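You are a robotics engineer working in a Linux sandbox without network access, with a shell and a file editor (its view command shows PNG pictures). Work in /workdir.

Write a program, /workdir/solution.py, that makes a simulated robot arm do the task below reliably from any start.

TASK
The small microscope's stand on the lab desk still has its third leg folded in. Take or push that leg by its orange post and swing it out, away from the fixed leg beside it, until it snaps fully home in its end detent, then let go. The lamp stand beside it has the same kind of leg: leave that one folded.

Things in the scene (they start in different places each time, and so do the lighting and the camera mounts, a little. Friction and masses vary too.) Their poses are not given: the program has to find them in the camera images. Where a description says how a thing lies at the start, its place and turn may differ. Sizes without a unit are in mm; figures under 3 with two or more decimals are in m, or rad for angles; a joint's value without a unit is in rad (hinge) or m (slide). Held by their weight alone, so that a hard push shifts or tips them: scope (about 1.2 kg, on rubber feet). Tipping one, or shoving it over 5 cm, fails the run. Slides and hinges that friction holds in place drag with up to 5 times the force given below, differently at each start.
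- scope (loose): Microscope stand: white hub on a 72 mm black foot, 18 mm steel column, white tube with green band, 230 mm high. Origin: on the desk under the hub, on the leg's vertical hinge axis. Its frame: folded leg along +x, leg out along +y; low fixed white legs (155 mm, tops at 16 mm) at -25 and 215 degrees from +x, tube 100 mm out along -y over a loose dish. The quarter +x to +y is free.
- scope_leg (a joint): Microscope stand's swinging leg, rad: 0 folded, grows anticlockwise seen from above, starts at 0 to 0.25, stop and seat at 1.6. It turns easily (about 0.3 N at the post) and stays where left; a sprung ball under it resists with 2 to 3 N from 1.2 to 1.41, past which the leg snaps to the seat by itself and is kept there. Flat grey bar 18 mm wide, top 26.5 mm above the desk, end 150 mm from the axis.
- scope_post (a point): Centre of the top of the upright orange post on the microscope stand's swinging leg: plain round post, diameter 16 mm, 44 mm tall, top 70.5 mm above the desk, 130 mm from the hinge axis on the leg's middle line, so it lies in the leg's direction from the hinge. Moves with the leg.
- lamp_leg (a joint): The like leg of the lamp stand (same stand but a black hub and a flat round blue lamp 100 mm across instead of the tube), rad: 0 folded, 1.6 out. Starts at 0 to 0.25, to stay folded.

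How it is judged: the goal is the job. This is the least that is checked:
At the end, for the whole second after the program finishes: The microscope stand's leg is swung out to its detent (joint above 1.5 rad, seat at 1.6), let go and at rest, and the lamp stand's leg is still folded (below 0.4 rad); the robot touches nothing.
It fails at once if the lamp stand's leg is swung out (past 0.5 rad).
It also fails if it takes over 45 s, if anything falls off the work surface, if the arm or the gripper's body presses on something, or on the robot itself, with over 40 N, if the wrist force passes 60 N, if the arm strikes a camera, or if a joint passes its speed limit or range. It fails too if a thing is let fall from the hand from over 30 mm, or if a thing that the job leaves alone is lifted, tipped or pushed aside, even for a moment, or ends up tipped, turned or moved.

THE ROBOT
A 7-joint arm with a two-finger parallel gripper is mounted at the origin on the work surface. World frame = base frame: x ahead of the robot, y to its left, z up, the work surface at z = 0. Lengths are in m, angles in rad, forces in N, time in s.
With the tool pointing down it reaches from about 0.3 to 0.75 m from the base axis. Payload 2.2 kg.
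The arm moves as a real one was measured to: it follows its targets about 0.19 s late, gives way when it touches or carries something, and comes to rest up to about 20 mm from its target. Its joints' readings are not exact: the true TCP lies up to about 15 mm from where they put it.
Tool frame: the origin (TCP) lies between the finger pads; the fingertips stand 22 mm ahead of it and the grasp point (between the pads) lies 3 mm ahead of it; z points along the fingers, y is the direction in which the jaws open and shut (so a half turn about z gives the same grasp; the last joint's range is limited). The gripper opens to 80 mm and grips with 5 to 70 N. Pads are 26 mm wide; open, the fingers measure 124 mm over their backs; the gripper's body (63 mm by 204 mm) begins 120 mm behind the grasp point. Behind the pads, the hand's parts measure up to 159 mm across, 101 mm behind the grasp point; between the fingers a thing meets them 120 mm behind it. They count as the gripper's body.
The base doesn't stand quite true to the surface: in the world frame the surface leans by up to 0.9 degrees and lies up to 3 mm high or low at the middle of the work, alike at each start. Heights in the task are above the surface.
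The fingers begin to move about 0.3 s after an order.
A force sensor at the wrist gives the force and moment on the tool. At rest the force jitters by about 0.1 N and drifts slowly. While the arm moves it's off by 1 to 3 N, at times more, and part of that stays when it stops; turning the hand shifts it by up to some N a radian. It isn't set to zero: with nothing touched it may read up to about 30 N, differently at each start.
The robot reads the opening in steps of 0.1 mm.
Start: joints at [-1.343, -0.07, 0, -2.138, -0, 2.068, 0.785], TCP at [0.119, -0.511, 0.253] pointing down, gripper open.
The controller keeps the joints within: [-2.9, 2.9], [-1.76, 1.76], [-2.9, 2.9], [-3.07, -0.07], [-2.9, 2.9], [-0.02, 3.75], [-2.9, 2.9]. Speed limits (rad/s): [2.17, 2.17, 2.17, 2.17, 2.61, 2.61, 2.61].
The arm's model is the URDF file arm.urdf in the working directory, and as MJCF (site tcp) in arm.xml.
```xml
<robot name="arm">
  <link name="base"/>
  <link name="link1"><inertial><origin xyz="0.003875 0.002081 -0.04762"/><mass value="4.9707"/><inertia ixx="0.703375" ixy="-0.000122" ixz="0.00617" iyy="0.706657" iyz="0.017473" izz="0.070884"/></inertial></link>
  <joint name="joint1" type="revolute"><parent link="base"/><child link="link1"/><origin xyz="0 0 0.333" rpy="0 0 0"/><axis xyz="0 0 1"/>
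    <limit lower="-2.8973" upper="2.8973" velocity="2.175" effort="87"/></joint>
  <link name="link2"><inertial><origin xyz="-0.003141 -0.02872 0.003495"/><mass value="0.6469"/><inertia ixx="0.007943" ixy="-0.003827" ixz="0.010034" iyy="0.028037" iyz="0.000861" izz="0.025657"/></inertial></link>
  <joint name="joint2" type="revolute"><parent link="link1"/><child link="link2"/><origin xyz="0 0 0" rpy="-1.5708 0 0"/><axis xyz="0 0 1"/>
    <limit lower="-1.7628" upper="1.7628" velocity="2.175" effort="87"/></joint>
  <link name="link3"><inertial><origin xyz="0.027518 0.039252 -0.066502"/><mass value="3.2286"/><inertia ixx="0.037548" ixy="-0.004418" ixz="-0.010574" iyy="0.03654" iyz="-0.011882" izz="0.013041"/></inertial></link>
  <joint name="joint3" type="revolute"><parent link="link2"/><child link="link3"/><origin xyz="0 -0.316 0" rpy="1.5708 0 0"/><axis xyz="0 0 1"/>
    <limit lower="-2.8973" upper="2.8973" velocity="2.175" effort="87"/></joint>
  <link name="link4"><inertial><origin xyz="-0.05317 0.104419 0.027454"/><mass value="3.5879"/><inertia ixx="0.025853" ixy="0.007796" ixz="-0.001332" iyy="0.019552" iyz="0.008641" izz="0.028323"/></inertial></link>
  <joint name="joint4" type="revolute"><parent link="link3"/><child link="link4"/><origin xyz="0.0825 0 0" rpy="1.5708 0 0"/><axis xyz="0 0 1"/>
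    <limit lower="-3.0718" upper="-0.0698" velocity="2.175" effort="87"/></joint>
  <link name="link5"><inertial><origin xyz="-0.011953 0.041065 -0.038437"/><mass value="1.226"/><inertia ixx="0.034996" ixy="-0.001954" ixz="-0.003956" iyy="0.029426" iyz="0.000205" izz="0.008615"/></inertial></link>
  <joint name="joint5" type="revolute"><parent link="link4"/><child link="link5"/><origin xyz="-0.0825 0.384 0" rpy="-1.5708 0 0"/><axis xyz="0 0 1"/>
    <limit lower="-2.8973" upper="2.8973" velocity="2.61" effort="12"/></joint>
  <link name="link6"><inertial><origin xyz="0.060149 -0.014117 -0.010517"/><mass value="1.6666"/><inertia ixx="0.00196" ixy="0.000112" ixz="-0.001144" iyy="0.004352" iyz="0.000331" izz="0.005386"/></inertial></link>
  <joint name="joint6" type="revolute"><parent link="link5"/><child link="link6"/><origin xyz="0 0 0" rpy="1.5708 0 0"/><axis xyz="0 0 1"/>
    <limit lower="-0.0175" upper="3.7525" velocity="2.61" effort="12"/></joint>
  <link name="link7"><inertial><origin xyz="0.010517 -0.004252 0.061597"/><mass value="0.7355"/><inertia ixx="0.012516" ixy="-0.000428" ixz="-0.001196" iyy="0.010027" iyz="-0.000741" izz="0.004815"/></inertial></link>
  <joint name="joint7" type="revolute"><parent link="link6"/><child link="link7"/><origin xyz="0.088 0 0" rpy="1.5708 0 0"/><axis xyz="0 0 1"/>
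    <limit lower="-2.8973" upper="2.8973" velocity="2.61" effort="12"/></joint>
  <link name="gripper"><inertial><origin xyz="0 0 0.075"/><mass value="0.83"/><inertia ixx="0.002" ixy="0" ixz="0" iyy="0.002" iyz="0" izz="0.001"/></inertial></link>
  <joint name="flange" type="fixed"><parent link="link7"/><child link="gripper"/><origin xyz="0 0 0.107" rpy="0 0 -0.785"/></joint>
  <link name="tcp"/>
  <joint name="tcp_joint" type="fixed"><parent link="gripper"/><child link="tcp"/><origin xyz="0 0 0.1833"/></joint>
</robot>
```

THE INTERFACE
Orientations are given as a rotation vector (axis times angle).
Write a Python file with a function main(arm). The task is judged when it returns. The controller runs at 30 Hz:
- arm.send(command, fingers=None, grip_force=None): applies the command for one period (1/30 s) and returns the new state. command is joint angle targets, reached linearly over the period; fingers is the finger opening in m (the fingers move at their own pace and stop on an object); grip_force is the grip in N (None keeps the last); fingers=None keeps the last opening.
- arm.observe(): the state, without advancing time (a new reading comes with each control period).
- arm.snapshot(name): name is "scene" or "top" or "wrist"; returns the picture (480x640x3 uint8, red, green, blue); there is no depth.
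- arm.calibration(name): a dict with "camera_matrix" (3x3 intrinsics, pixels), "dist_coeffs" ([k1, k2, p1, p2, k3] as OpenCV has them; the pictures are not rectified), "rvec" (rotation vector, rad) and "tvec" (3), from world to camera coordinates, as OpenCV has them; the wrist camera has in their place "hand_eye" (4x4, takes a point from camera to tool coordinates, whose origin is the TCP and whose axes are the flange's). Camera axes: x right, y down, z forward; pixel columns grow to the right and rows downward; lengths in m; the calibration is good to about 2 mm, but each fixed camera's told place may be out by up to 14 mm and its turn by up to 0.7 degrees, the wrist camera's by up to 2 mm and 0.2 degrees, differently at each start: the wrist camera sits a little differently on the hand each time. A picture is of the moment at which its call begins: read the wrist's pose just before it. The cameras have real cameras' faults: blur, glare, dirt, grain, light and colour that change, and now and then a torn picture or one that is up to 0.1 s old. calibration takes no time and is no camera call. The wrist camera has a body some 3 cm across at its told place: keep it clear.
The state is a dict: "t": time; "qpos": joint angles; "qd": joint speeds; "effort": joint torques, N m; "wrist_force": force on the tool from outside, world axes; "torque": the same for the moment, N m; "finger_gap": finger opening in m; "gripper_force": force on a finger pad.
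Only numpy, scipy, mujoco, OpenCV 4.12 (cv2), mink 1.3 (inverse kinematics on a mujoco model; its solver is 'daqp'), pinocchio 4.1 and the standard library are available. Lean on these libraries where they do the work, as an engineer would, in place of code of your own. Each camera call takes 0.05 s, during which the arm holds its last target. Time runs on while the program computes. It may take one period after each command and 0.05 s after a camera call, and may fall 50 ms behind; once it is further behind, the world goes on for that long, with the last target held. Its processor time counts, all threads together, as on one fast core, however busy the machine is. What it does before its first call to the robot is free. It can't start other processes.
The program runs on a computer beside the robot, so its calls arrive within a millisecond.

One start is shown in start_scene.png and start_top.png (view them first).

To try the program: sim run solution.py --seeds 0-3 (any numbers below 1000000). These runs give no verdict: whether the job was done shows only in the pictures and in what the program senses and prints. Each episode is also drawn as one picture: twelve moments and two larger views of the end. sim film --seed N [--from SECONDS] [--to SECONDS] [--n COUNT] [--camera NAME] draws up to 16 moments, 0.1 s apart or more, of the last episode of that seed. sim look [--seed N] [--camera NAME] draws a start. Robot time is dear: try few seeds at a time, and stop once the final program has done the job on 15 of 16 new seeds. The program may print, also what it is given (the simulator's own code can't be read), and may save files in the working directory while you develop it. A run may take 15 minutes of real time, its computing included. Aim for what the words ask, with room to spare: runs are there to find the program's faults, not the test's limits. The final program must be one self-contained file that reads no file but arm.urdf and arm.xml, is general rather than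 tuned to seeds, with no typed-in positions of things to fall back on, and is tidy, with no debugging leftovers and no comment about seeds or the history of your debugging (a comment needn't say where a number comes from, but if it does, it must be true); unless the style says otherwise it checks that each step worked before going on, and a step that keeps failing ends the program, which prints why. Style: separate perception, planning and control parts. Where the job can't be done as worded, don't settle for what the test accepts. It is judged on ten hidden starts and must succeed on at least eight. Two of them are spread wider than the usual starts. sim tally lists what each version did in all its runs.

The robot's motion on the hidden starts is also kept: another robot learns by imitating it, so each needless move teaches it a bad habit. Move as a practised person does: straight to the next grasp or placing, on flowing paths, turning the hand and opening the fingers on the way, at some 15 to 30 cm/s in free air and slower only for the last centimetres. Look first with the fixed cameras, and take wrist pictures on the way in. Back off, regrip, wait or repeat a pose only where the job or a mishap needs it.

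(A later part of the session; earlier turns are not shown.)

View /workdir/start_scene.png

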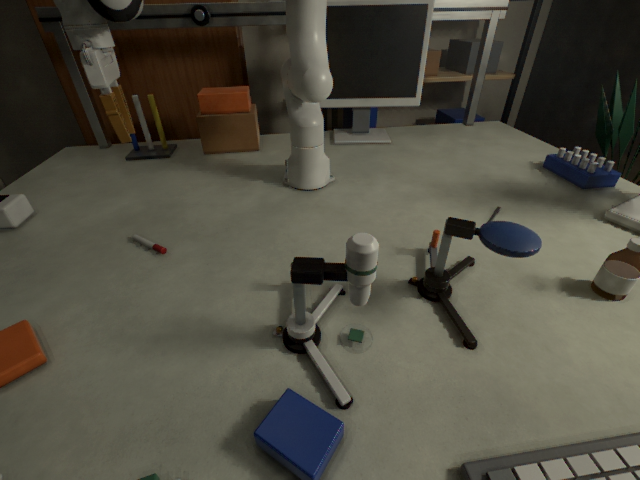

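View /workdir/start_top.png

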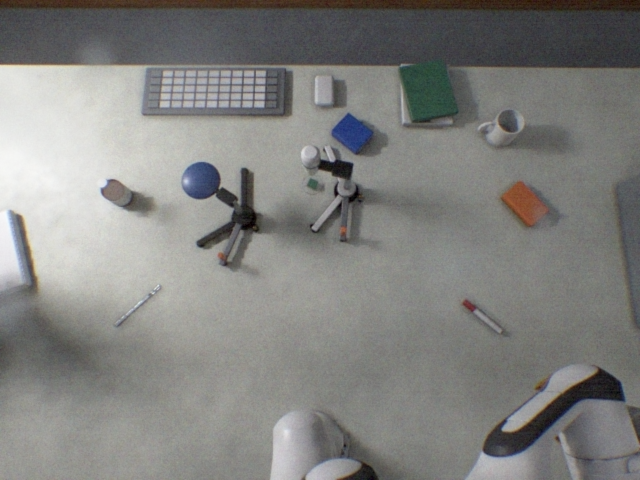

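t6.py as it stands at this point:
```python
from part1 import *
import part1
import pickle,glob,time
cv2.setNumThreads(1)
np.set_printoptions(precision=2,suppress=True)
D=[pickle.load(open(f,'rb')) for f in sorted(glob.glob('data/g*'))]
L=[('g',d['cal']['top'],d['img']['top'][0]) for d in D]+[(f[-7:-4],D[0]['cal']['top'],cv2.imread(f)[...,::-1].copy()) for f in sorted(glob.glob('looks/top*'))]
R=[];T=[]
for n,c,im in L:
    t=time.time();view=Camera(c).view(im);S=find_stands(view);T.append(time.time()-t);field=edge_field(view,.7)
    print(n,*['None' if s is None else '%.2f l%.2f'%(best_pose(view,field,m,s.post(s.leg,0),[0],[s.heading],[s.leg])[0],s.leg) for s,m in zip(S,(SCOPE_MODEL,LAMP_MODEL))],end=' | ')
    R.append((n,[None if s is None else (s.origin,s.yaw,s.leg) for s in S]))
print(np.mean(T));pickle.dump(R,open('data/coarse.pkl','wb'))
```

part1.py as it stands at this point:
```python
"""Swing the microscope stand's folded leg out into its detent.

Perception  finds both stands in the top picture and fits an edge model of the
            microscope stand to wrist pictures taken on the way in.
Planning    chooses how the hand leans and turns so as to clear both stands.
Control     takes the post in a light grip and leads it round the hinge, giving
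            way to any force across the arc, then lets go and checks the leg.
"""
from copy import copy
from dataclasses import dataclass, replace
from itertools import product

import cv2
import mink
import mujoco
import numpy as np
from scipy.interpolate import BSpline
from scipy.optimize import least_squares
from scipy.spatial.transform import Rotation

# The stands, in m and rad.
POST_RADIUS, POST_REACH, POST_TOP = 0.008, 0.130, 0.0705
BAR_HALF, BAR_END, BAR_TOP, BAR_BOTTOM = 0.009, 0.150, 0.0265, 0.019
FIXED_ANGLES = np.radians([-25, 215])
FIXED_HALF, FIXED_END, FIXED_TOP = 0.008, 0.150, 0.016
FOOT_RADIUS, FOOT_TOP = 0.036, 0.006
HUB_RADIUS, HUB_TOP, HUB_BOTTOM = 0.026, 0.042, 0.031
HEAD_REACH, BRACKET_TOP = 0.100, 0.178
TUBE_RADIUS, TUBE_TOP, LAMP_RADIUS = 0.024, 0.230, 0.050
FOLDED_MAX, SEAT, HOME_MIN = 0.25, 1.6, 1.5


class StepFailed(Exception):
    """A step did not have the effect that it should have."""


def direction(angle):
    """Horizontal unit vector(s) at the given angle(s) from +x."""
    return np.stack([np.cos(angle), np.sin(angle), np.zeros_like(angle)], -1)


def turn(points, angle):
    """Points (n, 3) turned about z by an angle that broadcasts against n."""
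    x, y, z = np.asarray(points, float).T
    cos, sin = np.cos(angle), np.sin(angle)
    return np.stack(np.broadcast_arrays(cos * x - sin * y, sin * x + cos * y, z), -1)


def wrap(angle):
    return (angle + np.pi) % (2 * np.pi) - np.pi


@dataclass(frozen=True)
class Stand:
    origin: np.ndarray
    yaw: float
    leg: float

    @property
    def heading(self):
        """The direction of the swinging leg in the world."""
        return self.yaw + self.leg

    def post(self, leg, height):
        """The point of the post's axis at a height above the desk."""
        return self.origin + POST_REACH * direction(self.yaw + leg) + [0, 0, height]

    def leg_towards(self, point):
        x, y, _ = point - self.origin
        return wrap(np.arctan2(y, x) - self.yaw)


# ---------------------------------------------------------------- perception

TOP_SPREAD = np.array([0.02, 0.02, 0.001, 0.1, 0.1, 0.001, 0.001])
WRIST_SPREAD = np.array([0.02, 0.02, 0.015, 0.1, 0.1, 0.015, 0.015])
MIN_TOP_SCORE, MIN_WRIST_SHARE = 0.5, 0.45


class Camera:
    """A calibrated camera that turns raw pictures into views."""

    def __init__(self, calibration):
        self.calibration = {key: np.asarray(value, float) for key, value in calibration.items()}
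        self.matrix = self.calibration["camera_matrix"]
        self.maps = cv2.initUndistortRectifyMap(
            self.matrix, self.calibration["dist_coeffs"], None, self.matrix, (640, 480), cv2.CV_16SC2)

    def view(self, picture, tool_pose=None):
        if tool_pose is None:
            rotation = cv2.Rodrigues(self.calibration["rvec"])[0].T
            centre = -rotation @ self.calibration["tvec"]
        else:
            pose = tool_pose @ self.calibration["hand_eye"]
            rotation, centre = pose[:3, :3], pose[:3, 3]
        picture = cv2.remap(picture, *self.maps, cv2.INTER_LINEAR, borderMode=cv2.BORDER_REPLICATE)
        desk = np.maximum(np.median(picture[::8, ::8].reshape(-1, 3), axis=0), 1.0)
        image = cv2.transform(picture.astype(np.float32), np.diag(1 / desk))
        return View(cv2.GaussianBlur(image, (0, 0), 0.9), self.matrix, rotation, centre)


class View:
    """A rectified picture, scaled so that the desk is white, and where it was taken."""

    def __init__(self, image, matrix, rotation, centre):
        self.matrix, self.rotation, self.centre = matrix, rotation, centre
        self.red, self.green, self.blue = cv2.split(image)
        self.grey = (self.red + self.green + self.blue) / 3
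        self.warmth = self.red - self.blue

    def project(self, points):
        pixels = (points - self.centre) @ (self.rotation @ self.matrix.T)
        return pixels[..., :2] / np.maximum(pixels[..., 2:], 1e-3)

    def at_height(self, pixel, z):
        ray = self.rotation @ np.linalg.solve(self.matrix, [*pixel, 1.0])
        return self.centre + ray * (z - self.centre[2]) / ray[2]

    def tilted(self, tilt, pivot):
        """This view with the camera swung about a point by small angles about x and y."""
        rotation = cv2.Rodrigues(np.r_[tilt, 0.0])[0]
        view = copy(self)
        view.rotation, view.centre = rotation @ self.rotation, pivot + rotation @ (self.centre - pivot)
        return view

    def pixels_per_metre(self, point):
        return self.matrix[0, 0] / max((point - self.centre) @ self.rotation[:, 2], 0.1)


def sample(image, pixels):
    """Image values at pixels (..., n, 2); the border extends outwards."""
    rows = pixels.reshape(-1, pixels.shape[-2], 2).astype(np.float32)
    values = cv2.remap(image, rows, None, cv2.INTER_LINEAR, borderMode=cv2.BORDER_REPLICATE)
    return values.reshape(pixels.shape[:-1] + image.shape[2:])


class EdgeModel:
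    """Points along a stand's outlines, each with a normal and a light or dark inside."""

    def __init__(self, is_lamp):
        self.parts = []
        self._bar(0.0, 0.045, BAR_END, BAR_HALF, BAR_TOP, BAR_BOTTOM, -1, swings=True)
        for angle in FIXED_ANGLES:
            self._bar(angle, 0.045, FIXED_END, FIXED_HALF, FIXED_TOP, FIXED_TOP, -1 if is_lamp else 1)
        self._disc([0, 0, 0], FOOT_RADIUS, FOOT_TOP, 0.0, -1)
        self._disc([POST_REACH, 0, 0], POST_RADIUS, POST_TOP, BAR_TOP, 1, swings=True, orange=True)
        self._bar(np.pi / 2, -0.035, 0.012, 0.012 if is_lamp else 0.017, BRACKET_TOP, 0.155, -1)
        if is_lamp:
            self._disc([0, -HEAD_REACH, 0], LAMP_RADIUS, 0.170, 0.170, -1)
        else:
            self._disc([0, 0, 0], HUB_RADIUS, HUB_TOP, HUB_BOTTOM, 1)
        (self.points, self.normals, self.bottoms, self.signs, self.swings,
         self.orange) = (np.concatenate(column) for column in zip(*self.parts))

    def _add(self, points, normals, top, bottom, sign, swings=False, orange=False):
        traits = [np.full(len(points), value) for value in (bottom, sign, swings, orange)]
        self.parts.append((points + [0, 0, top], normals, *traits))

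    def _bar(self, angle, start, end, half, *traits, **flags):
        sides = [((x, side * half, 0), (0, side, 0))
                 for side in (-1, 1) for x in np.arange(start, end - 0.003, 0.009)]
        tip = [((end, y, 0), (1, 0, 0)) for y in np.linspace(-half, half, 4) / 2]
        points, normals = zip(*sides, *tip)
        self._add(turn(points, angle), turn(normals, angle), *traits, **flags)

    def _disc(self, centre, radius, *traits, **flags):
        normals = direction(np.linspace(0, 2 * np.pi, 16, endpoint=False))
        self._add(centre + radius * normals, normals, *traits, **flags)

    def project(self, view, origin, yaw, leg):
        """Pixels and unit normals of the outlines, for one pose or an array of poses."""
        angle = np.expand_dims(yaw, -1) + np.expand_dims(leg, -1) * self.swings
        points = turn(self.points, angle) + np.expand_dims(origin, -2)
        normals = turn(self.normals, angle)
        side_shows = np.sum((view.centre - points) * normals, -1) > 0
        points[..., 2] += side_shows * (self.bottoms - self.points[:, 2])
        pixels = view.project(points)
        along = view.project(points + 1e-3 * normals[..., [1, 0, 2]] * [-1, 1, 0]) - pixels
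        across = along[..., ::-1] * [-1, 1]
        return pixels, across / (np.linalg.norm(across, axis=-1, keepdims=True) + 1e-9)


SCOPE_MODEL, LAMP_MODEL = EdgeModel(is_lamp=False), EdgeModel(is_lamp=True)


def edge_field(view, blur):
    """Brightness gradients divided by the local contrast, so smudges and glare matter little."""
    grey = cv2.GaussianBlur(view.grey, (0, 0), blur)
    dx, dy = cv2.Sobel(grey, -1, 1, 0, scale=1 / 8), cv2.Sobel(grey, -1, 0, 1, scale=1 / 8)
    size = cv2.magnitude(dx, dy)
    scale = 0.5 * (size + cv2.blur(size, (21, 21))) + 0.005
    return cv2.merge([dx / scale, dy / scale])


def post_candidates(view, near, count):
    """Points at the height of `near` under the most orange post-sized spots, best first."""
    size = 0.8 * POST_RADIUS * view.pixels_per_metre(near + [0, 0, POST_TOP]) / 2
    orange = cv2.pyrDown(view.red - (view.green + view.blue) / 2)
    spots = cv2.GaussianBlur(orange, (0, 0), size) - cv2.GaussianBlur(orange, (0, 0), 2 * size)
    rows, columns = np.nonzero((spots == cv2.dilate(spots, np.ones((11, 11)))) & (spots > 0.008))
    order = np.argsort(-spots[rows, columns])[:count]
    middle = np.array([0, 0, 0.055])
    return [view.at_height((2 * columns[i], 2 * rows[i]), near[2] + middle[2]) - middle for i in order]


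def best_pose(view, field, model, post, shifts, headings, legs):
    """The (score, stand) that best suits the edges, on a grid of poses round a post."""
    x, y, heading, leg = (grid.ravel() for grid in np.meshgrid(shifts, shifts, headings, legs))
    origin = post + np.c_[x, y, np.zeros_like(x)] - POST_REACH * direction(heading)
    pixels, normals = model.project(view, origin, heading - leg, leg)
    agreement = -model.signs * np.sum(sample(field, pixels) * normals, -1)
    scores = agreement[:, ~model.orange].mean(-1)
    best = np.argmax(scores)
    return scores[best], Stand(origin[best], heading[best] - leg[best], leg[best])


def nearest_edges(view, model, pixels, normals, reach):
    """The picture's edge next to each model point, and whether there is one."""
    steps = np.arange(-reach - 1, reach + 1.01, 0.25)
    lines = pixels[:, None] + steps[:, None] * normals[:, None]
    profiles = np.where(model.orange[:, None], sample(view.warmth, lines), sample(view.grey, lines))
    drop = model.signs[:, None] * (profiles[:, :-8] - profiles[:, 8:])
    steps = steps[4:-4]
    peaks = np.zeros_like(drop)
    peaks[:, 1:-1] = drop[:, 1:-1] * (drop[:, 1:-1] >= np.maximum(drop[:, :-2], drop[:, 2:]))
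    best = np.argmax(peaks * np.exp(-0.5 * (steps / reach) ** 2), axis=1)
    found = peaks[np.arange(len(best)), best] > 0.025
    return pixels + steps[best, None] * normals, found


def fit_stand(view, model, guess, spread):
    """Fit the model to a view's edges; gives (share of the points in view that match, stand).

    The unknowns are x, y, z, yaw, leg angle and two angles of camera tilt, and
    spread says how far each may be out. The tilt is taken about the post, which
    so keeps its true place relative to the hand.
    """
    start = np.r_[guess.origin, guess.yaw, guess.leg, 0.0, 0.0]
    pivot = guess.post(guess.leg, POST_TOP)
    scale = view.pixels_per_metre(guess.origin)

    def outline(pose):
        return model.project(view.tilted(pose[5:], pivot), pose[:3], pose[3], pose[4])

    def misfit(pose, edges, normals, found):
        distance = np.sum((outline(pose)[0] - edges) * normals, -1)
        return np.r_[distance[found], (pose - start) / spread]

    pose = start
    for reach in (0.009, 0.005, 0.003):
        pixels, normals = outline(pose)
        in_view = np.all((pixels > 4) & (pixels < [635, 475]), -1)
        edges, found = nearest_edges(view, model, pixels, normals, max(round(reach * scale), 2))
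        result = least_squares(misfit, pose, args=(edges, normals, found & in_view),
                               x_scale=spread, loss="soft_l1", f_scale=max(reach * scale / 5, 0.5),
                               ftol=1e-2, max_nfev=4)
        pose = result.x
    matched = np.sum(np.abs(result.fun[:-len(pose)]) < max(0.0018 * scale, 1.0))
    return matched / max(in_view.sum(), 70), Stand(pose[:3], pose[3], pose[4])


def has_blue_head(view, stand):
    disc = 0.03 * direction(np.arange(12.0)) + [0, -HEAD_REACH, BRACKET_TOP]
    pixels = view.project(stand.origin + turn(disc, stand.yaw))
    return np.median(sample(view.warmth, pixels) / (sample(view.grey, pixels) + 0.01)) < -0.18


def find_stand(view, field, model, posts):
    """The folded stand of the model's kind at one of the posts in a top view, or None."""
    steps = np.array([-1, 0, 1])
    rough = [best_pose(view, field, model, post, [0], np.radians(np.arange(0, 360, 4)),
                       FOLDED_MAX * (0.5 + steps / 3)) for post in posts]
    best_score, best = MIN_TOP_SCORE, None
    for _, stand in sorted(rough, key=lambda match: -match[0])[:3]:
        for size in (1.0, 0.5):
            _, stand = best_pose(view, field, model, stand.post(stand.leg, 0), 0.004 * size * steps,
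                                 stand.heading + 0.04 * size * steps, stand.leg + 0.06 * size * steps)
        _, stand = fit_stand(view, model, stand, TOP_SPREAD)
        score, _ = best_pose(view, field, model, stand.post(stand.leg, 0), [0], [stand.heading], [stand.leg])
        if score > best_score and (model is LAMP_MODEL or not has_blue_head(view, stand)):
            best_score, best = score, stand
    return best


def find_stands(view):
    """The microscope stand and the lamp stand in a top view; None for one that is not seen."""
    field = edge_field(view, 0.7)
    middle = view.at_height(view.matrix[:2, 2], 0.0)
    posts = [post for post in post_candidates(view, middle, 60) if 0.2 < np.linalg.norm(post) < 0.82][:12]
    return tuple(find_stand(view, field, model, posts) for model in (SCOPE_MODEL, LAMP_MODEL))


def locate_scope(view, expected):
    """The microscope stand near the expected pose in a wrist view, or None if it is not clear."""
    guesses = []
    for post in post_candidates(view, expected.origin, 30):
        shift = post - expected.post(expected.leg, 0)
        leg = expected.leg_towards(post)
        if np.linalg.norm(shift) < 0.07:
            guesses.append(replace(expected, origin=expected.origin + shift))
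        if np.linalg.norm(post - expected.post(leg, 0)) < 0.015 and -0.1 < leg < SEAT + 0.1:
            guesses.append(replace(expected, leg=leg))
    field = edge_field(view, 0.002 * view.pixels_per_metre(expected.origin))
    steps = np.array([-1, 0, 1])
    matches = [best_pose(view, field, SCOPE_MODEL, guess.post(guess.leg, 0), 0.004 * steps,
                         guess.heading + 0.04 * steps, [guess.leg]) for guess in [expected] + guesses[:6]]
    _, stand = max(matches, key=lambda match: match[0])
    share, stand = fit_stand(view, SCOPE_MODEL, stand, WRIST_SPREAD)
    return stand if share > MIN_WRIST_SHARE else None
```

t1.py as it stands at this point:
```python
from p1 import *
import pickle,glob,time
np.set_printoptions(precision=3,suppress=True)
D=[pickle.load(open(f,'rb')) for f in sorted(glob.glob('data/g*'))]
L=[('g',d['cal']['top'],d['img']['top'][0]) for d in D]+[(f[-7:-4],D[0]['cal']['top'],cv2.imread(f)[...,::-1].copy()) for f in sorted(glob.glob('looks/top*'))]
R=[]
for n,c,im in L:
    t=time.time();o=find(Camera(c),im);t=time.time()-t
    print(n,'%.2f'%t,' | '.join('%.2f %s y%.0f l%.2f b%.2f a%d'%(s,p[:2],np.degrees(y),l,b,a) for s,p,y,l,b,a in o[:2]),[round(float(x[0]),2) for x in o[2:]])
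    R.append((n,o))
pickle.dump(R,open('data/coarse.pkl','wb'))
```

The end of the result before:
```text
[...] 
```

```bash
cd /workdir; python3 - <<'E'
s=open('part1.py').read()
s=s.replace('''        for size in (1.0, 0.5):
            _, stand = best_pose(view, field, model, stand.post(stand.leg, 0), 0.004 * size * steps,
                                 stand.heading + 0.04 * size * steps, stand.leg + 0.06 * size * steps)
''','''        _, stand = best_pose(view, field, model, stand.post(stand.leg, 0), 0.004 * steps,
                             stand.heading + np.linspace(-0.1, 0.1, 9), np.linspace(0, FOLDED_MAX, 7))
''').replace("match[0])[:3]","match[0])[:2]").replace("(0.009, 0.005, 0.003)","(0.009, 0.007, 0.005, 0.003)")
s=s.replace("from copy","from collections import deque\nfrom copy")
open('part1.py','w').write(s)
E
cat > part2.py <<'E'


# ------------------------------------------------------------------ planning
# A hand pose is (x, y, z, heading, lean). The jaws stay level, the wrist camera
# is on the side of the heading, and the fingers lean from straight down towards it.

PERIOD = 1 / 30
GRIP_HEIGHT, TRAVEL_HEIGHT, RETREAT = 0.061, 0.26, 0.08
OPENING = 0.05
TRAVEL_SPEED, SWING_SPEED, SEATING_SPEED, ACCELERATION = 0.28, 0.15, 0.025, 0.6
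WANTED_CLEARANCE, WANTED_LEAN = 0.035, 0.25

HAND_BOXES = np.array([  # centre and half size in the tool frame
    [[0, 0, -0.009], [0.013, 0.037, 0.031]],      # fingertips
    [[0, 0, -0.070], [0.018, 0.050, 0.030]],      # finger roots
    [[0, 0, -0.107], [0.025, 0.080, 0.012]],      # finger slides
    [[0, 0, -0.155], [0.032, 0.102, 0.038]],      # body
    [[0.06, 0.013, -0.170], [0.040, 0.025, 0.025]],  # camera
    [[0, 0, -0.280], [0.055, 0.055, 0.090]],      # wrist
])


def hand_rotation(pose):
    heading, lean = pose[..., 3].ravel(), pose[..., 4].ravel()
    rotation = Rotation.from_euler("ZYX", np.c_[heading, -lean, np.full_like(lean, np.pi)])
    return rotation.as_matrix().reshape(pose.shape[:-1] + (3, 3))


def backed_off(pose, distance, slope):
    """The pose drawn up and back along a line that leans by `slope` from the vertical."""
    shift = distance * (np.array([0, 0, np.cos(slope)]) - np.sin(slope) * direction(pose[3]))
    return pose + np.r_[shift, 0, 0]


def above(pose, distance):
    """A pose on the line down which the hand comes to the post."""
    return backed_off(pose, distance, min(pose[4], WANTED_LEAN))


class Kinematics:
    """Forward kinematics, and inverse kinematics by the least joint motion."""

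    def __init__(self):
        self.model = mujoco.MjModel.from_xml_path("arm.xml")
        self.configuration = mink.Configuration(self.model)
        self.task = mink.FrameTask("tcp", "site", position_cost=1.0, orientation_cost=0.3)
        self.limits = [mink.ConfigurationLimit(self.model, min_distance_from_limits=0.05)]

    def forward(self, joints):
        self.configuration.update(np.asarray(joints))
        return self.configuration.get_transform_frame_to_world("tcp", "site").as_matrix()

    def inverse(self, joints, position, rotation):
        self.configuration.update(joints)
        self.task.set_target(mink.SE3.from_rotation_and_translation(mink.SO3.from_matrix(rotation), position))
        for _ in range(3):
            step = mink.solve_ik(self.configuration, [self.task], 1.0, "daqp", 1e-4, limits=self.limits)
            self.configuration.integrate_inplace(step, 1.0)
        return self.configuration.q

    def can_follow(self, joints, poses):
        """Whether the arm gets through the poses clear of its joint limits and its own base."""
        low, high = self.model.jnt_range.T
        for pose in poses:
            joints = self.inverse(joints, pose[:3], hand_rotation(pose))
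            miss = np.linalg.norm(self.forward(joints)[:3, 3] - pose[:3])
            wrist = self.configuration.data.body("link6").xpos
            cramped = np.hypot(*wrist[:2]) < 0.19 or wrist[2] < 0.13
            if miss > 0.003 or cramped or np.min([joints - low, high - joints]) < 0.1:
                return False
        return True


@dataclass(frozen=True)
class Swing:
    """How the hand holds the post: its lean, and its turn from facing the hub at either end."""
    lean: float
    first_skew: float
    last_skew: float

    def pose(self, stand, leg):
        skew = self.first_skew + (self.last_skew - self.first_skew) * leg / SEAT
        return np.r_[stand.post(leg, GRIP_HEIGHT), wrap(stand.yaw - np.pi) + leg + skew, self.lean]

    def poses(self, stand):
        """Samples of the way down, round and out."""
        arc = [self.pose(stand, leg) for leg in np.linspace(stand.leg, SEAT, 7)]
        return np.array([above(arc[0], 0.12), above(arc[0], 0.06), *arc,
                         backed_off(arc[-1], RETREAT, self.lean)])

    @property
    def awkwardness(self):
        return abs(self.lean - WANTED_LEAN) + 0.4 * (
            abs(self.first_skew) + abs(self.last_skew) + abs(self.last_skew - self.first_skew))


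def obstacle_spheres(stand, is_lamp):
    """Spheres (x, y, z, radius) round the parts of a stand that the hand must miss."""
    spheres = [(0, 0, z, 0.014) for z in np.arange(0.05, 0.16, 0.025)] + [(0, 0, 0.025, 0.032)]
    spheres += [(0, -y, BRACKET_TOP - 0.014, 0.025) for y in (0, 0.025, 0.05)]
    if is_lamp:
        rim = (LAMP_RADIUS - 0.011) * direction(np.linspace(0, 2 * np.pi, 14, endpoint=False))
        spheres += [(x, y - HEAD_REACH, LAMP_HEIGHT, 0.014) for x, y, _ in [*rim, (0, 0, 0)]]
        x, y, _ = POST_REACH * direction(stand.leg)
        spheres += [(x, y, z, 0.011) for z in (0.03, 0.047, 0.064)]
    else:
        spheres += [(0, -HEAD_REACH, z, TUBE_RADIUS + 0.004) for z in np.arange(0.09, TUBE_TOP, 0.025)]
    spheres = np.array(spheres)
    return np.c_[stand.origin + turn(spheres[:, :3], stand.yaw), spheres[:, 3]]


def clearance(poses, spheres):
    local = (spheres[:, :3] - poses[:, None, :3]) @ hand_rotation(poses)
    outside = np.maximum(np.abs(local[:, :, None] - HAND_BOXES[:, 0]) - HAND_BOXES[:, 1], 0)
    return np.min(np.linalg.norm(outside, axis=-1) - spheres[:, 3:])


class Path:
    """A smooth curve of hand poses, indexed by the distance along it."""

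    def __init__(self, control_poses):
        degree = min(len(control_poses) - 1, 3)
        knots = np.pad(np.linspace(0, 1, len(control_poses) - degree + 1), degree, "edge")
        self.poses = BSpline(knots, np.array(control_poses), degree)(np.linspace(0, 1, 200))
        self.distances = np.r_[0, np.cumsum(np.linalg.norm(np.diff(self.poses[:, :3], axis=0), axis=1))]
        self.length = self.distances[-1]

    def at(self, distance):
        return np.array([np.interp(distance, self.distances, column) for column in self.poses.T])


def travel_path(start, grasp):
    """Round the robot's base, over the stands and down on to the post, turning on the way."""
    top = above(grasp, TRAVEL_HEIGHT - grasp[2])
    vias = [start + (top - start) * share for share in (0.35, 0.75)]
    for via, turned in zip(vias, (0.4, 0.9)):
        via[:2] *= max(0.42 / np.hypot(*via[:2]), 1.0)
        via[3:] = start[3:] + (top[3:] - start[3:]) * turned
    return Path([start, *vias, top, above(grasp, 0.11), above(grasp, 0.05), grasp])


def plan_swing(kinematics, joints, start, scope, lamp):
    """The plainest way of holding the post that the arm can follow and that clears both stands."""
    spheres = np.vstack([obstacle_spheres(scope, False), obstacle_spheres(lamp, True)])
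    options = product((-0.1, 0.0, 0.12, WANTED_LEAN, 0.45, 0.65, 0.85, 1.05),
                      (-0.3, 0.0, 0.3, 0.6), np.arange(-1.5, 0.4, 0.3))

    def reachable(swing):
        path = travel_path(start, swing.pose(scope, scope.leg))
        way_in = [path.at(distance) for distance in np.arange(0, path.length - 0.12, 0.08)]
        return kinematics.can_follow(joints, [*way_in, *swing.poses(scope)])

    tight = []
    for swing in sorted((Swing(*option) for option in options), key=lambda swing: swing.awkwardness):
        room = clearance(swing.poses(scope), spheres)
        if room < WANTED_CLEARANCE:
            tight.append((room, swing))
        elif reachable(swing):
            return swing
    for room, swing in sorted(tight, key=lambda entry: 0.004 * entry[1].awkwardness - entry[0]):
        if room > 0.008 and reachable(swing):
            return swing
    raise StepFailed("no way of holding the post is within reach and clear of both stands")


def timed(length, speed_limit):
    """Distances, one per period, that speed up gently and obey a limit set by the distance left."""
    distance = speed = 0.0
    while distance < length:
        speed = min(speed + ACCELERATION * PERIOD, speed_limit(length - distance))
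        distance = min(distance + speed * PERIOD, length)
        yield distance
E
sed -i 's/^TUBE_RADIUS, TUBE_TOP, LAMP_RADIUS.*/TUBE_RADIUS, TUBE_TOP = 0.024, 0.230\nLAMP_RADIUS, LAMP_HEIGHT = 0.050, 0.165/; s/LAMP_RADIUS, 0.170, 0.170/LAMP_RADIUS, LAMP_HEIGHT, LAMP_HEIGHT/' part1.py
python3 t6.py | tr '|' '\n' | awk '$2<0.68||$4<0.75'
cat part1.py part2.py > p12.py; cat > t7.py <<'E'
from p12 import *
import pickle,time
np.set_printoptions(precision=2,suppress=True,linewidth=200)
K=Kinematics();q=np.array([-1.343,-0.07,0,-2.138,0,2.068,.785]);st=np.array([.119,-.511,.253,-1.343,0])
for n,(a,b) in pickle.load(open('data/coarse.pkl','rb')):
    a=Stand(*a);b=Stand(*b);t=time.time()
    try: s=plan_swing(K,q,st,a,b)
    except StepFailed: print(n,'FAIL');continue
    t=time.time()-t;sp=np.vstack([obstacle_spheres(a,False),obstacle_spheres(b,True)])
    p=travel_path(st,s.pose(a,a.leg));P=[p.at(d) for d in timed(p.length,lambda l:.28)];k=len(P)
    P+=[s.pose(a,a.leg+d/.13) for d in timed((1.6-a.leg)*.13,lambda l:.15)]
    Q=[q]
    for x in P: Q.append(K.inverse(Q[-1],x[:3],hand_rotation(x)))
    V=abs(np.diff(Q,axis=0))*30
    if s.awkwardness>.01 or V.max()>1.4: print(n,a.origin,'%.2f %.2f %.2f room %.3f default %.3f t %.2f v %.2f %.2f'%(s.lean,s.first_skew,s.last_skew,clearance(s.poses(a),sp),clearance(Swing(.25,0,0).poses(a),sp),t,V[:k].max(),V[k:].max()),Q[k],Q[-1])
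E
python3 t7.py; sim look --seed 121
```

```text
 g 0.65 l0.08 0.84 l0.04 
 105 0.58 l0.07 0.93 l0.07 
 120 0.65 l0.05 0.86 l0.16 
 125 0.84 l0.21 0.71 l0.10 
 126 0.65 l0.13 0.98 l0.05 
 168 0.64 l0.06 0.94 l0.06 
 179 0.67 l0.08 0.92 l0.23 
 0.27013252763187184
g [ 0.57 -0.14 -0.  ] 0.25 0.00 0.00 room 0.068 default 0.068 t 0.01 v 6.63 3.86 [-1.27  0.03  1.03 -2.72 -0.53  2.95  1.57] [-1.44  0.42  0.87 -2.28 -0.12  2.57 -0.62]
g [ 0.5  0.1 -0. ] 0.12 0.00 0.00 room 0.047 default 0.068 t 0.01 v 1.95 1.74 [-1.17 -0.41  1.75 -2.57  0.57  2.59  1.73] [-0.56 -0.17  0.68 -2.84  0.47  2.78 -0.12]
g [ 0.6  0.3 -0. ] 0.25 0.00 0.00 room 0.068 default 0.068 t 0.01 v 1.24 1.91 [-1.66 -1.05  2.11 -1.49  0.68  2.01  2.34] [-1.78 -0.28  2.35 -2.48  0.6   2.88  0.41]
g [ 0.64  0.27 -0.  ] 0.25 0.00 0.00 room 0.068 default 0.068 t 0.01 v 1.22 1.90 [-1.76 -1.03  2.16 -1.48  0.63  2.05  2.25] [-2.01 -0.32  2.47 -2.39  0.59  2.84  0.35]
g [ 0.6   0.27 -0.  ] 0.25 0.00 0.00 room 0.068 default 0.068 t 0.01 v 1.28 2.00 [-1.37 -0.65  2.05 -2.24  0.66  2.58  1.43] [-2.3  -0.34  2.52 -2.27  0.78  2.57 -0.76]
100 [ 0.66  0.17 -0.  ] 0.25 0.00 0.00 room 0.068 default 0.068 t 0.01 v 1.42 2.03 [-1.76 -0.85  2.17 -1.8   0.57  2.28  2.01] [-2.31 -0.26  2.58 -2.43  0.6   2.84  0.09]
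101 [ 0.6 -0.3  0. ] 0.25 0.00 0.00 room 0.068 default 0.068 t 0.01 v 1.13 1.85 [-0.9   0.43  0.67 -2.15 -0.82  2.47  2.44] [-1.8   0.71  1.11 -2.19 -0.75  2.54  0.26]
102 [ 0.66  0.22 -0.  ] 0.25 0.00 0.00 room 0.068 default 0.068 t 0.01 v 1.38 1.92 [-1.68 -0.82  2.16 -1.88  0.59  2.35  1.81] [-2.36 -0.32  2.62 -2.32  0.69  2.75 -0.21]
103 [ 0.59 -0.31  0.  ] 0.25 0.00 0.00 room 0.068 default 0.068 t 0.01 v 1.79 2.05 [-1.    0.26  0.59 -2.4  -0.72  2.76  1.88] [-1.75  0.7   1.03 -2.11 -0.59  2.5  -0.06]
104 [0.67 0.26 0.  ] 0.25 0.00 0.00 room 0.068 default 0.068 t 0.01 v 1.48 1.76 [-1.91 -1.08  2.21 -1.29  0.6   1.98  2.33] [-1.96 -0.39  2.44 -2.3   0.52  2.81  0.66]
105 [0.68 0.27 0.  ] 0.12 0.00 0.00 room 0.047 default 0.068 t 0.01 v 3.30 1.50 [-1.87 -0.86  2.3  -1.62  0.62  2.2   1.81] [-2.29 -0.47  2.56 -2.06  0.53  2.51 -0.05]
106 [ 0.59 -0.16 -0.  ] 0.25 0.00 0.00 room 0.068 default 0.068 t 0.01 v 3.76 2.77 [-0.93  0.09  0.63 -2.66 -0.38  2.97  1.19] [-1.36  0.7   0.88 -1.91 -0.37  2.31 -0.75]
107 [ 0.66  0.25 -0.  ] 0.25 0.00 0.00 room 0.068 default 0.068 t 0.01 v 1.27 1.87 [-1.69 -0.9   2.16 -1.74  0.61  2.26  1.93] [-2.31 -0.34  2.61 -2.28  0.69  2.74 -0.18]
108 [0.52 0.22 0.  ] 0.25 0.00 0.30 room 0.064 default 0.068 t 0.05 v 0.90 3.00 [-1.39 -0.92  1.97 -1.94  0.73  2.14  2.27] [-0.6  -0.08  1.11 -2.79  0.62  2.98  0.09]
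109 [ 0.71 -0.13  0.  ] 0.25 0.00 0.00 room 0.068 default 0.068 t 0.01 v 1.42 1.83 [-0.71  0.37  0.56 -2.26 -0.68  2.74  1.62] [-1.2   0.97  0.97 -1.59 -0.62  2.17 -0.44]
110 [ 0.54 -0.19 -0.  ] 0.25 0.00 0.00 room 0.068 default 0.068 t 0.01 v 6.09 3.75 [-1.35  0.01  1.06 -2.73 -0.52  2.95  1.62] [-1.35  0.33  0.7  -2.3   0.08  2.58 -0.77]
111 [ 0.51  0.28 -0.  ] 0.25 0.00 0.00 room 0.068 default 0.068 t 0.01 v 1.62 3.35 [-0.97 -0.57  1.84 -2.53  0.79  2.69  1.21] [-1.88 -0.26  2.17 -2.46  0.87  2.58 -0.94]
112 [0.55 0.32 0.  ] 0.25 0.00 0.00 room 0.068 default 0.068 t 0.01 v 0.89 1.87 [-1.3  -0.96  1.98 -1.89  0.78  2.19  1.97] [-1.53 -0.23  2.15 -2.57  0.73  2.89  0.2 ]
113 [ 0.57  0.21 -0.  ] 0.25 0.00 0.00 room 0.068 default 0.068 t 0.01 v 1.05 2.44 [-1.45 -0.85  2.02 -1.99  0.68  2.27  2.03] [-1.91 -0.11  2.28 -2.64  0.63  2.92  0.02]
114 [ 0.51 -0.2   0.  ] 0.25 0.00 0.00 room 0.068 default 0.068 t 0.01 v 3.47 3.07 [-1.38 -0.12  1.19 -2.81 -0.15  2.97  1.52] [-0.9   0.19  0.22 -2.39  0.39  2.57 -1.  ]
115 [ 0.65 -0.19  0.  ] 0.25 0.00 0.00 room 0.068 default 0.068 t 0.01 v 1.78 2.13 [-0.8   0.23  0.48 -2.46 -0.46  2.89  1.24] [-1.26  0.88  0.88 -1.63 -0.48  2.17 -0.7 ]
116 [0.66 0.24 0.  ] 0.25 0.00 0.00 room 0.068 default 0.068 t 0.01 v 1.47 1.87 [-1.61 -0.76  2.15 -1.99  0.61  2.45  1.6 ] [-2.32 -0.34  2.6  -2.28  0.71  2.71 -0.28]
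117 [ 0.65  0.15 -0.  ] 0.25 0.00 0.00 room 0.068 default 0.068 t 0.01 v 1.55 2.07 [-1.73 -0.76  2.16 -1.96  0.55  2.4   1.85] [-2.4  -0.25  2.61 -2.43  0.64  2.83 -0.05]
118 [ 0.52 -0.28 -0.  ] 0.25 0.00 0.00 room 0.068 default 0.068 t 0.01 v 3.64 2.60 [-1.27  0.18  0.91 -2.53 -0.82  2.72  2.22] [-2.06  0.65  1.22 -2.37 -0.71  2.57  0.05]
119 [0.57 0.31 0.  ] 0.12 0.00 0.00 room 0.047 default 0.068 t 0.01 v 1.15 1.44 [-1.56 -0.92  2.11 -1.71  0.77  2.11  2.15] [-1.53 -0.33  2.14 -2.43  0.55  2.67  0.59]
120 [ 0.63  0.2  -0.  ] 0.25 0.00 0.00 room 0.068 default 0.068 t 0.01 v 1.32 2.04 [-1.58 -0.78  2.1  -2.    0.62  2.4   1.79] [-2.34 -0.26  2.56 -2.39  0.73  2.74 -0.37]
121 [ 0.66  0.14 -0.  ] 0.85 0.00 -1.50 room 0.009 default -0.021 t 0.08 v 0.82 0.63 [-1.25 -1.15  1.97 -2.29  0.47  2.79  2.05] [-1.67 -0.9   2.1  -2.55  0.36  3.37  1.77]
122 [ 0.64  0.18 -0.  ] 0.25 0.00 0.00 room 0.068 default 0.068 t 0.01 v 1.33 2.09 [-1.69 -0.82  2.13 -1.89  0.58  2.32  1.96] [-2.36 -0.24  2.59 -2.44  0.67  2.81 -0.17]
123 [ 0.55 -0.25 -0.  ] 0.25 0.00 0.00 room 0.068 default 0.068 t 0.01 v 2.54 2.06 [-1.13  0.31  0.92 -2.39 -0.88  2.54  2.53] [-2.06  0.66  1.28 -2.45 -0.87  2.61  0.38]
124 [ 0.57 -0.08  0.  ] 0.12 0.30 0.00 room 0.043 default 0.031 t 0.02 v 2.85 2.15 [-0.91  0.16  0.92 -2.54 -0.45  2.7   1.73] [-1.3   0.22  0.9  -2.47 -0.15  2.67 -0.19]
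125 FAIL
126 [ 0.64  0.3  -0.  ] 0.25 0.00 0.00 room 0.068 default 0.068 t 0.01 v 1.53 1.82 [-1.52 -0.72  2.15 -2.06  0.65  2.52  1.4 ] [-2.37 -0.43  2.62 -2.11  0.74  2.54 -0.64]
127 [ 0.6   0.23 -0.  ] 0.25 0.00 0.00 room 0.056 default 0.056 t 0.01 v 1.49 2.12 [-1.4  -0.54  2.06 -2.35  0.59  2.68  1.33] [-2.37 -0.32  2.54 -2.28  0.76  2.57 -0.81]
128 [ 0.65 -0.16 -0.  ] 0.25 0.00 0.00 room 0.068 default 0.068 t 0.01 v 1.69 2.11 [-0.75  0.21  0.46 -2.48 -0.35  2.91  1.05] [-1.21  0.79  0.82 -1.73 -0.39  2.25 -0.68]
129 [ 0.62 -0.27 -0.  ] 0.25 0.00 0.00 room 0.068 default 0.068 t 0.01 v 0.87 1.85 [-0.8   0.22  0.32 -2.46 -0.01  2.91  0.51] [-1.1   0.82  0.56 -1.48 -0.19  2.12 -1.01]
130 [ 0.51 -0.27 -0.  ] 0.25 0.00 0.00 room 0.068 default 0.068 t 0.01 v 5.66 3.86 [-1.42  0.14  1.07 -2.6  -0.81  2.74  2.24] [-1.48  0.23  0.69 -2.44  0.21  2.67 -0.68]
131 [ 0.66  0.1  -0.  ] 0.25 0.00 0.00 room 0.068 default 0.068 t 0.01 v 1.91 2.21 [-1.92 -0.84  2.22 -1.75  0.5   2.23  2.18] [-2.48 -0.21  2.64 -2.48  0.53  2.88  0.16]
132 [ 0.52 -0.19  0.  ] 0.25 0.00 0.00 room 0.068 default 0.068 t 0.01 v 3.74 3.15 [-1.22 -0.1   0.99 -2.84 -0.08  3.01  1.26] [-0.94  0.19  0.27 -2.41  0.38  2.6  -0.95]
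133 [ 0.55  0.13 -0.  ] 0.25 0.00 0.00 room 0.068 default 0.068 t 0.01 v 1.12 2.54 [-1.36 -0.69  1.95 -2.28  0.63  2.45  1.91] [-0.73 -0.04  0.96 -2.78  0.58  2.96 -0.04]
134 [ 0.57 -0.18 -0.  ] 0.12 0.00 0.00 room 0.047 default 0.068 t 0.01 v 2.11 2.07 [-0.98  0.14  0.79 -2.53 -0.41  2.7   1.76] [-1.43  0.37  0.86 -2.31 -0.3   2.57 -0.27]
135 [0.51 0.13 0.  ] 0.25 0.00 0.00 room 0.068 default 0.068 t 0.01 v 2.76 2.39 [-0.82 -0.31  1.45 -2.82  0.57  2.92  1.1 ] [-0.51  0.06  0.47 -2.6   0.49  2.7  -0.85]
136 [0.5  0.33 0.  ] 0.25 0.00 0.00 room 0.068 default 0.068 t 0.01 v 0.98 1.95 [-0.96 -0.78  1.87 -2.33  0.88  2.48  1.4 ] [-1.69 -0.22  2.15 -2.52  0.87  2.7  -0.64]
137 [ 0.56  0.17 -0.  ] 0.25 0.00 0.00 room 0.068 default 0.068 t 0.01 v 2.56 4.52 [-1.24 -0.37  1.87 -2.6   0.5   2.83  1.28] [-2.14 -0.29  2.21 -2.41  0.86  2.54 -1.  ]
138 [ 0.63  0.29 -0.  ] 0.25 0.00 0.00 room 0.068 default 0.068 t 0.01 v 1.12 1.85 [-1.56 -0.9   2.11 -1.81  0.66  2.28  1.84] [-2.17 -0.34  2.53 -2.31  0.74  2.73 -0.24]
139 [ 0.62  0.19 -0.  ] 0.25 0.00 0.00 room 0.068 default 0.068 t 0.01 v 1.43 2.11 [-1.53 -0.6   2.1  -2.25  0.57  2.61  1.5 ] [-2.39 -0.26  2.57 -2.39  0.73  2.72 -0.48]
140 [0.54 0.27 0.  ] 0.25 0.00 0.00 room 0.068 default 0.068 t 0.01 v 1.18 2.27 [-1.12 -0.66  1.92 -2.37  0.75  2.58  1.42] [-1.96 -0.21  2.28 -2.49  0.82  2.69 -0.68]
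141 [ 0.56 -0.3   0.  ] 0.25 0.00 0.00 room 0.068 default 0.068 t 0.01 v 1.79 2.04 [-1.06  0.29  0.73 -2.37 -0.82  2.63  2.28] [-1.93  0.61  1.15 -2.34 -0.71  2.63  0.28]
142 [ 0.63 -0.12  0.  ] 0.25 0.00 0.00 room 0.068 default 0.068 t 0.01 v 3.76 1.97 [-0.98  0.23  0.82 -2.49 -0.81  2.78  1.88] [-1.59  0.84  1.16 -2.09 -0.76  2.38 -0.11]
143 [0.66 0.32 0.  ] 0.25 0.00 0.00 room 0.068 default 0.068 t 0.01 v 1.18 1.77 [-1.62 -0.93  2.16 -1.71  0.65  2.26  1.8 ] [-2.16 -0.41  2.56 -2.2   0.72  2.69 -0.13]
144 [ 0.65 -0.22  0.  ] 0.25 0.00 0.00 room 0.068 default 0.068 t 0.01 v 1.39 1.81 [-0.87  0.4   0.7  -2.23 -0.84  2.58  2.2 ] [-1.62  0.85  1.1  -2.01 -0.76  2.39  0.02]
145 [ 0.69  0.11 -0.  ] 0.25 0.00 0.00 room 0.068 default 0.068 t 0.01 v 4.47 1.82 [-2.15 -1.01  2.31 -1.34  0.49  2.    2.46] [-2.26 -0.31  2.53 -2.39  0.32  2.87  0.84]
146 [0.52 0.21 0.  ] 0.25 0.00 0.00 room 0.068 default 0.068 t 0.01 v 1.42 2.15 [-1.02 -0.61  1.82 -2.5   0.75  2.62  1.46] [-0.75  0.06  0.95 -2.66  0.47  2.84 -0.47]
147 [ 0.51 -0.22  0.  ] 0.12 0.00 0.00 room 0.047 default 0.068 t 0.01 v 2.13 2.36 [-1.08  0.16  0.86 -2.52 -0.47  2.64  2.17] [-1.33  0.13  0.68 -2.53  0.05  2.69 -0.31]
148 [ 0.55 -0.1  -0.  ] 0.25 0.00 0.00 room 0.068 default 0.068 t 0.01 v 5.38 3.11 [-1.47 -0.13  1.48 -2.76 -0.11  2.95  1.54] [-0.94  0.21  0.46 -2.41  0.31  2.62 -0.87]
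149 [ 0.51  0.29 -0.  ] 0.25 0.00 -0.30 room 0.067 default 0.068 t 0.03 v 0.90 1.28 [-1.1  -0.89  1.89 -2.16  0.82  2.3   1.83] [-1.2  -0.16  1.79 -2.72  0.64  2.96  0.38]
150 [0.6  0.36 0.  ] 0.25 0.00 0.00 room 0.068 default 0.068 t 0.01 v 0.96 1.79 [-1.43 -0.97  2.06 -1.76  0.74  2.21  1.86] [-1.83 -0.36  2.38 -2.34  0.8   2.76 -0.04]
151 [ 0.48 -0.23 -0.  ] 0.25 0.00 0.00 room 0.068 default 0.068 t 0.01 v 4.07 2.90 [-1.63 -0.14  1.45 -2.74 -0.23  2.86  1.96] [-0.62  0.04 -0.09 -2.62  0.57  2.72 -0.82]
152 [ 0.68 -0.15 -0.  ] 0.25 0.00 0.00 room 0.068 default 0.068 t 0.01 v 1.60 1.75 [-0.79  0.45  0.75 -2.18 -0.89  2.53  2.22] [-1.51  0.8   1.11 -2.1  -0.82  2.48  0.3 ]
153 [ 0.57  0.32 -0.  ] 0.25 0.00 0.00 room 0.068 default 0.068 t 0.01 v 1.23 1.92 [-1.25 -0.62  2.03 -2.29  0.72  2.62  1.24] [-2.12 -0.34  2.46 -2.29  0.81  2.59 -0.71]
154 [ 0.58  0.26 -0.  ] 0.12 0.00 0.00 room 0.047 default 0.068 t 0.01 v 1.32 1.53 [-1.62 -0.87  2.13 -1.77  0.72  2.16  2.15] [-1.68 -0.26  2.18 -2.48  0.47  2.71  0.54]
155 [0.56 0.33 0.  ] 0.25 0.00 0.00 room 0.068 default 0.068 t 0.01 v 1.04 1.85 [-1.23 -0.84  1.99 -2.08  0.78  2.38  1.61] [-1.94 -0.3   2.37 -2.38  0.85  2.68 -0.53]
156 [ 0.59 -0.24 -0.  ] 0.25 0.00 0.00 room 0.068 default 0.068 t 0.01 v 1.38 1.84 [-0.95  0.4   0.8  -2.24 -0.87  2.46  2.53] [-1.86  0.58  1.19 -2.42 -0.85  2.69  0.63]
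157 [ 0.58 -0.26 -0.  ] 0.25 0.00 0.00 room 0.068 default 0.068 t 0.01 v 2.79 2.58 [-0.99  0.13  0.54 -2.59 -0.47  2.94  1.34] [-1.58  0.65  0.91 -2.02 -0.38  2.41 -0.53]
158 [ 0.52 -0.16 -0.  ] 0.12 0.00 0.00 room 0.047 default 0.068 t 0.01 v 2.85 2.98 [-1.09  0.2   1.   -2.5  -0.55  2.6   2.36] [-1.18  0.04  0.67 -2.63  0.17  2.73 -0.27]
159 [ 0.61 -0.15 -0.  ] 0.12 0.00 0.00 room 0.043 default 0.029 t 0.01 v 1.29 1.70 [-0.84  0.32  0.77 -2.32 -0.58  2.56  2.12] [-1.53  0.51  1.06 -2.29 -0.61  2.53  0.21]
160 [ 0.6  -0.25 -0.  ] 0.25 0.00 0.00 room 0.068 default 0.068 t 0.01 v 2.08 1.94 [-1.01  0.3   0.74 -2.37 -0.83  2.66  2.16] [-1.8   0.76  1.14 -2.18 -0.74  2.48  0.06]
161 [ 0.57 -0.33 -0.  ] 0.25 0.00 0.00 room 0.068 default 0.068 t 0.01 v 1.73 2.07 [-1.04  0.26  0.62 -2.39 -0.75  2.72  2.03] [-1.84  0.7   1.06 -2.14 -0.62  2.5  -0.05]
162 [ 0.51 -0.23  0.  ] 0.25 0.00 0.00 room 0.068 default 0.068 t 0.01 v 5.42 3.26 [-1.6  -0.03  1.3  -2.73 -0.48  2.91  1.85] [-1.06  0.12  0.36 -2.53  0.45  2.7  -0.77]
163 [0.72 0.17 0.  ] 0.12 0.00 0.00 room 0.047 default 0.038 t 0.01 v 1.78 1.47 [-0.39  0.6   0.79 -1.98 -0.74  2.39  1.97] [-0.85  0.9   1.04 -1.78 -0.83  2.21  0.14]
164 [ 0.56  0.19 -0.  ] 0.12 -0.30 -0.60 room 0.049 default 0.032 t 0.08 v 1.15 1.60 [-1.37 -0.58  1.97 -2.3   0.66  2.44  1.83] [-1.77 -0.19  2.05 -2.57  0.42  2.75  0.51]
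165 [0.6  0.28 0.  ] 0.25 0.00 0.00 room 0.068 default 0.068 t 0.01 v 1.48 1.96 [-1.41 -0.55  2.1  -2.3   0.62  2.68  1.21] [-2.36 -0.39  2.58 -2.17  0.75  2.51 -0.83]
166 [ 0.52 -0.26  0.  ] 0.25 0.00 0.00 room 0.068 default 0.068 t 0.01 v 4.71 3.37 [-1.34  0.17  1.02 -2.56 -0.83  2.71  2.27] [-2.09  0.56  1.25 -2.47 -0.67  2.66  0.13]
167 [ 0.43  0.29 -0.  ] 0.25 0.00 0.00 room 0.068 default 0.068 t 0.01 v 0.77 1.97 [-1.02 -1.03  1.83 -2.07  0.89  2.08  2.2 ] [-0.35 -0.29  1.23 -2.89  0.98  2.94  0.24]
168 [ 0.6   0.31 -0.  ] 0.25 0.00 0.00 room 0.068 default 0.068 t 0.01 v 1.34 1.90 [-1.38 -0.61  2.09 -2.25  0.66  2.63  1.25] [-2.34 -0.43  2.57 -2.11  0.76  2.47 -0.87]
169 [0.69 0.24 0.  ] 0.25 -0.30 -0.30 room 0.068 default 0.068 t 0.03 v 1.36 1.79 [-1.73 -0.87  2.17 -1.78  0.59  2.28  1.93] [-2.42 -0.43  2.65 -2.15  0.66  2.69 -0.09]
170 [ 0.57 -0.12 -0.  ] 0.25 0.00 0.00 room 0.068 default 0.068 t 0.01 v 8.55 3.72 [-1.28 -0.    1.11 -2.75 -0.42  2.98  1.47] [-1.25  0.4   0.73 -2.22 -0.02  2.52 -0.81]
171 [0.57 0.26 0.  ] 0.25 0.00 0.00 room 0.068 default 0.068 t 0.01 v 1.00 2.13 [-1.38 -0.88  2.   -1.98  0.72  2.28  1.93] [-1.88 -0.17  2.31 -2.57  0.71  2.88 -0.07]
172 [ 0.48 -0.25  0.  ] 0.25 0.00 0.00 room 0.068 default 0.068 t 0.01 v 1.64 2.90 [-0.98 -0.13  0.62 -2.91  0.18  3.05  0.84] [-0.84  0.28  0.03 -2.23  0.37  2.43 -1.25]
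173 [ 0.58 -0.18 -0.  ] 0.25 0.00 0.00 room 0.068 default 0.068 t 0.01 v 5.09 2.31 [-1.16  0.14  0.89 -2.6  -0.75  2.85  1.84] [-1.73  0.84  1.17 -2.09 -0.73  2.33 -0.3 ]
174 [ 0.48 -0.3  -0.  ] 0.25 0.00 0.00 room 0.068 default 0.068 t 0.01 v 3.94 3.45 [-1.37  0.17  1.01 -2.54 -0.81  2.66  2.41] [-1.32  0.1   0.54 -2.58  0.45  2.77 -0.59]
175 [ 0.64 -0.21 -0.  ] 0.25 0.00 0.00 room 0.068 default 0.068 t 0.01 v 1.94 2.00 [-0.88  0.27  0.59 -2.4  -0.69  2.79  1.7 ] [-1.53  0.79  1.02 -1.97 -0.6   2.39 -0.21]
176 [0.67 0.27 0.  ] 0.25 0.00 0.00 room 0.068 default 0.068 t 0.01 v 1.47 1.81 [-1.62 -0.78  2.17 -1.94  0.62  2.44  1.56] [-2.45 -0.44  2.66 -2.09  0.71  2.55 -0.58]
177 [ 0.53 -0.31  0.  ] 0.25 0.00 0.00 room 0.068 default 0.068 t 0.01 v 2.31 2.34 [-1.17  0.24  0.8  -2.45 -0.81  2.65  2.31] [-2.05  0.62  1.19 -2.36 -0.69  2.6   0.11]
178 [ 0.55 -0.21 -0.  ] 0.25 0.00 0.00 room 0.068 default 0.068 t 0.01 v 5.86 3.62 [-1.25  0.05  0.9  -2.7  -0.57  2.94  1.61] [-1.62  0.43  0.92 -2.3  -0.17  2.59 -0.53]
179 [ 0.67  0.2  -0.  ] 0.25 0.00 0.00 room 0.068 default 0.068 t 0.01 v 1.43 1.94 [-1.78 -0.88  2.19 -1.74  0.57  2.25  2.  ] [-2.37 -0.3   2.63 -2.34  0.64  2.79 -0.04]
picture: /workdir/pics/look_96.png
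```

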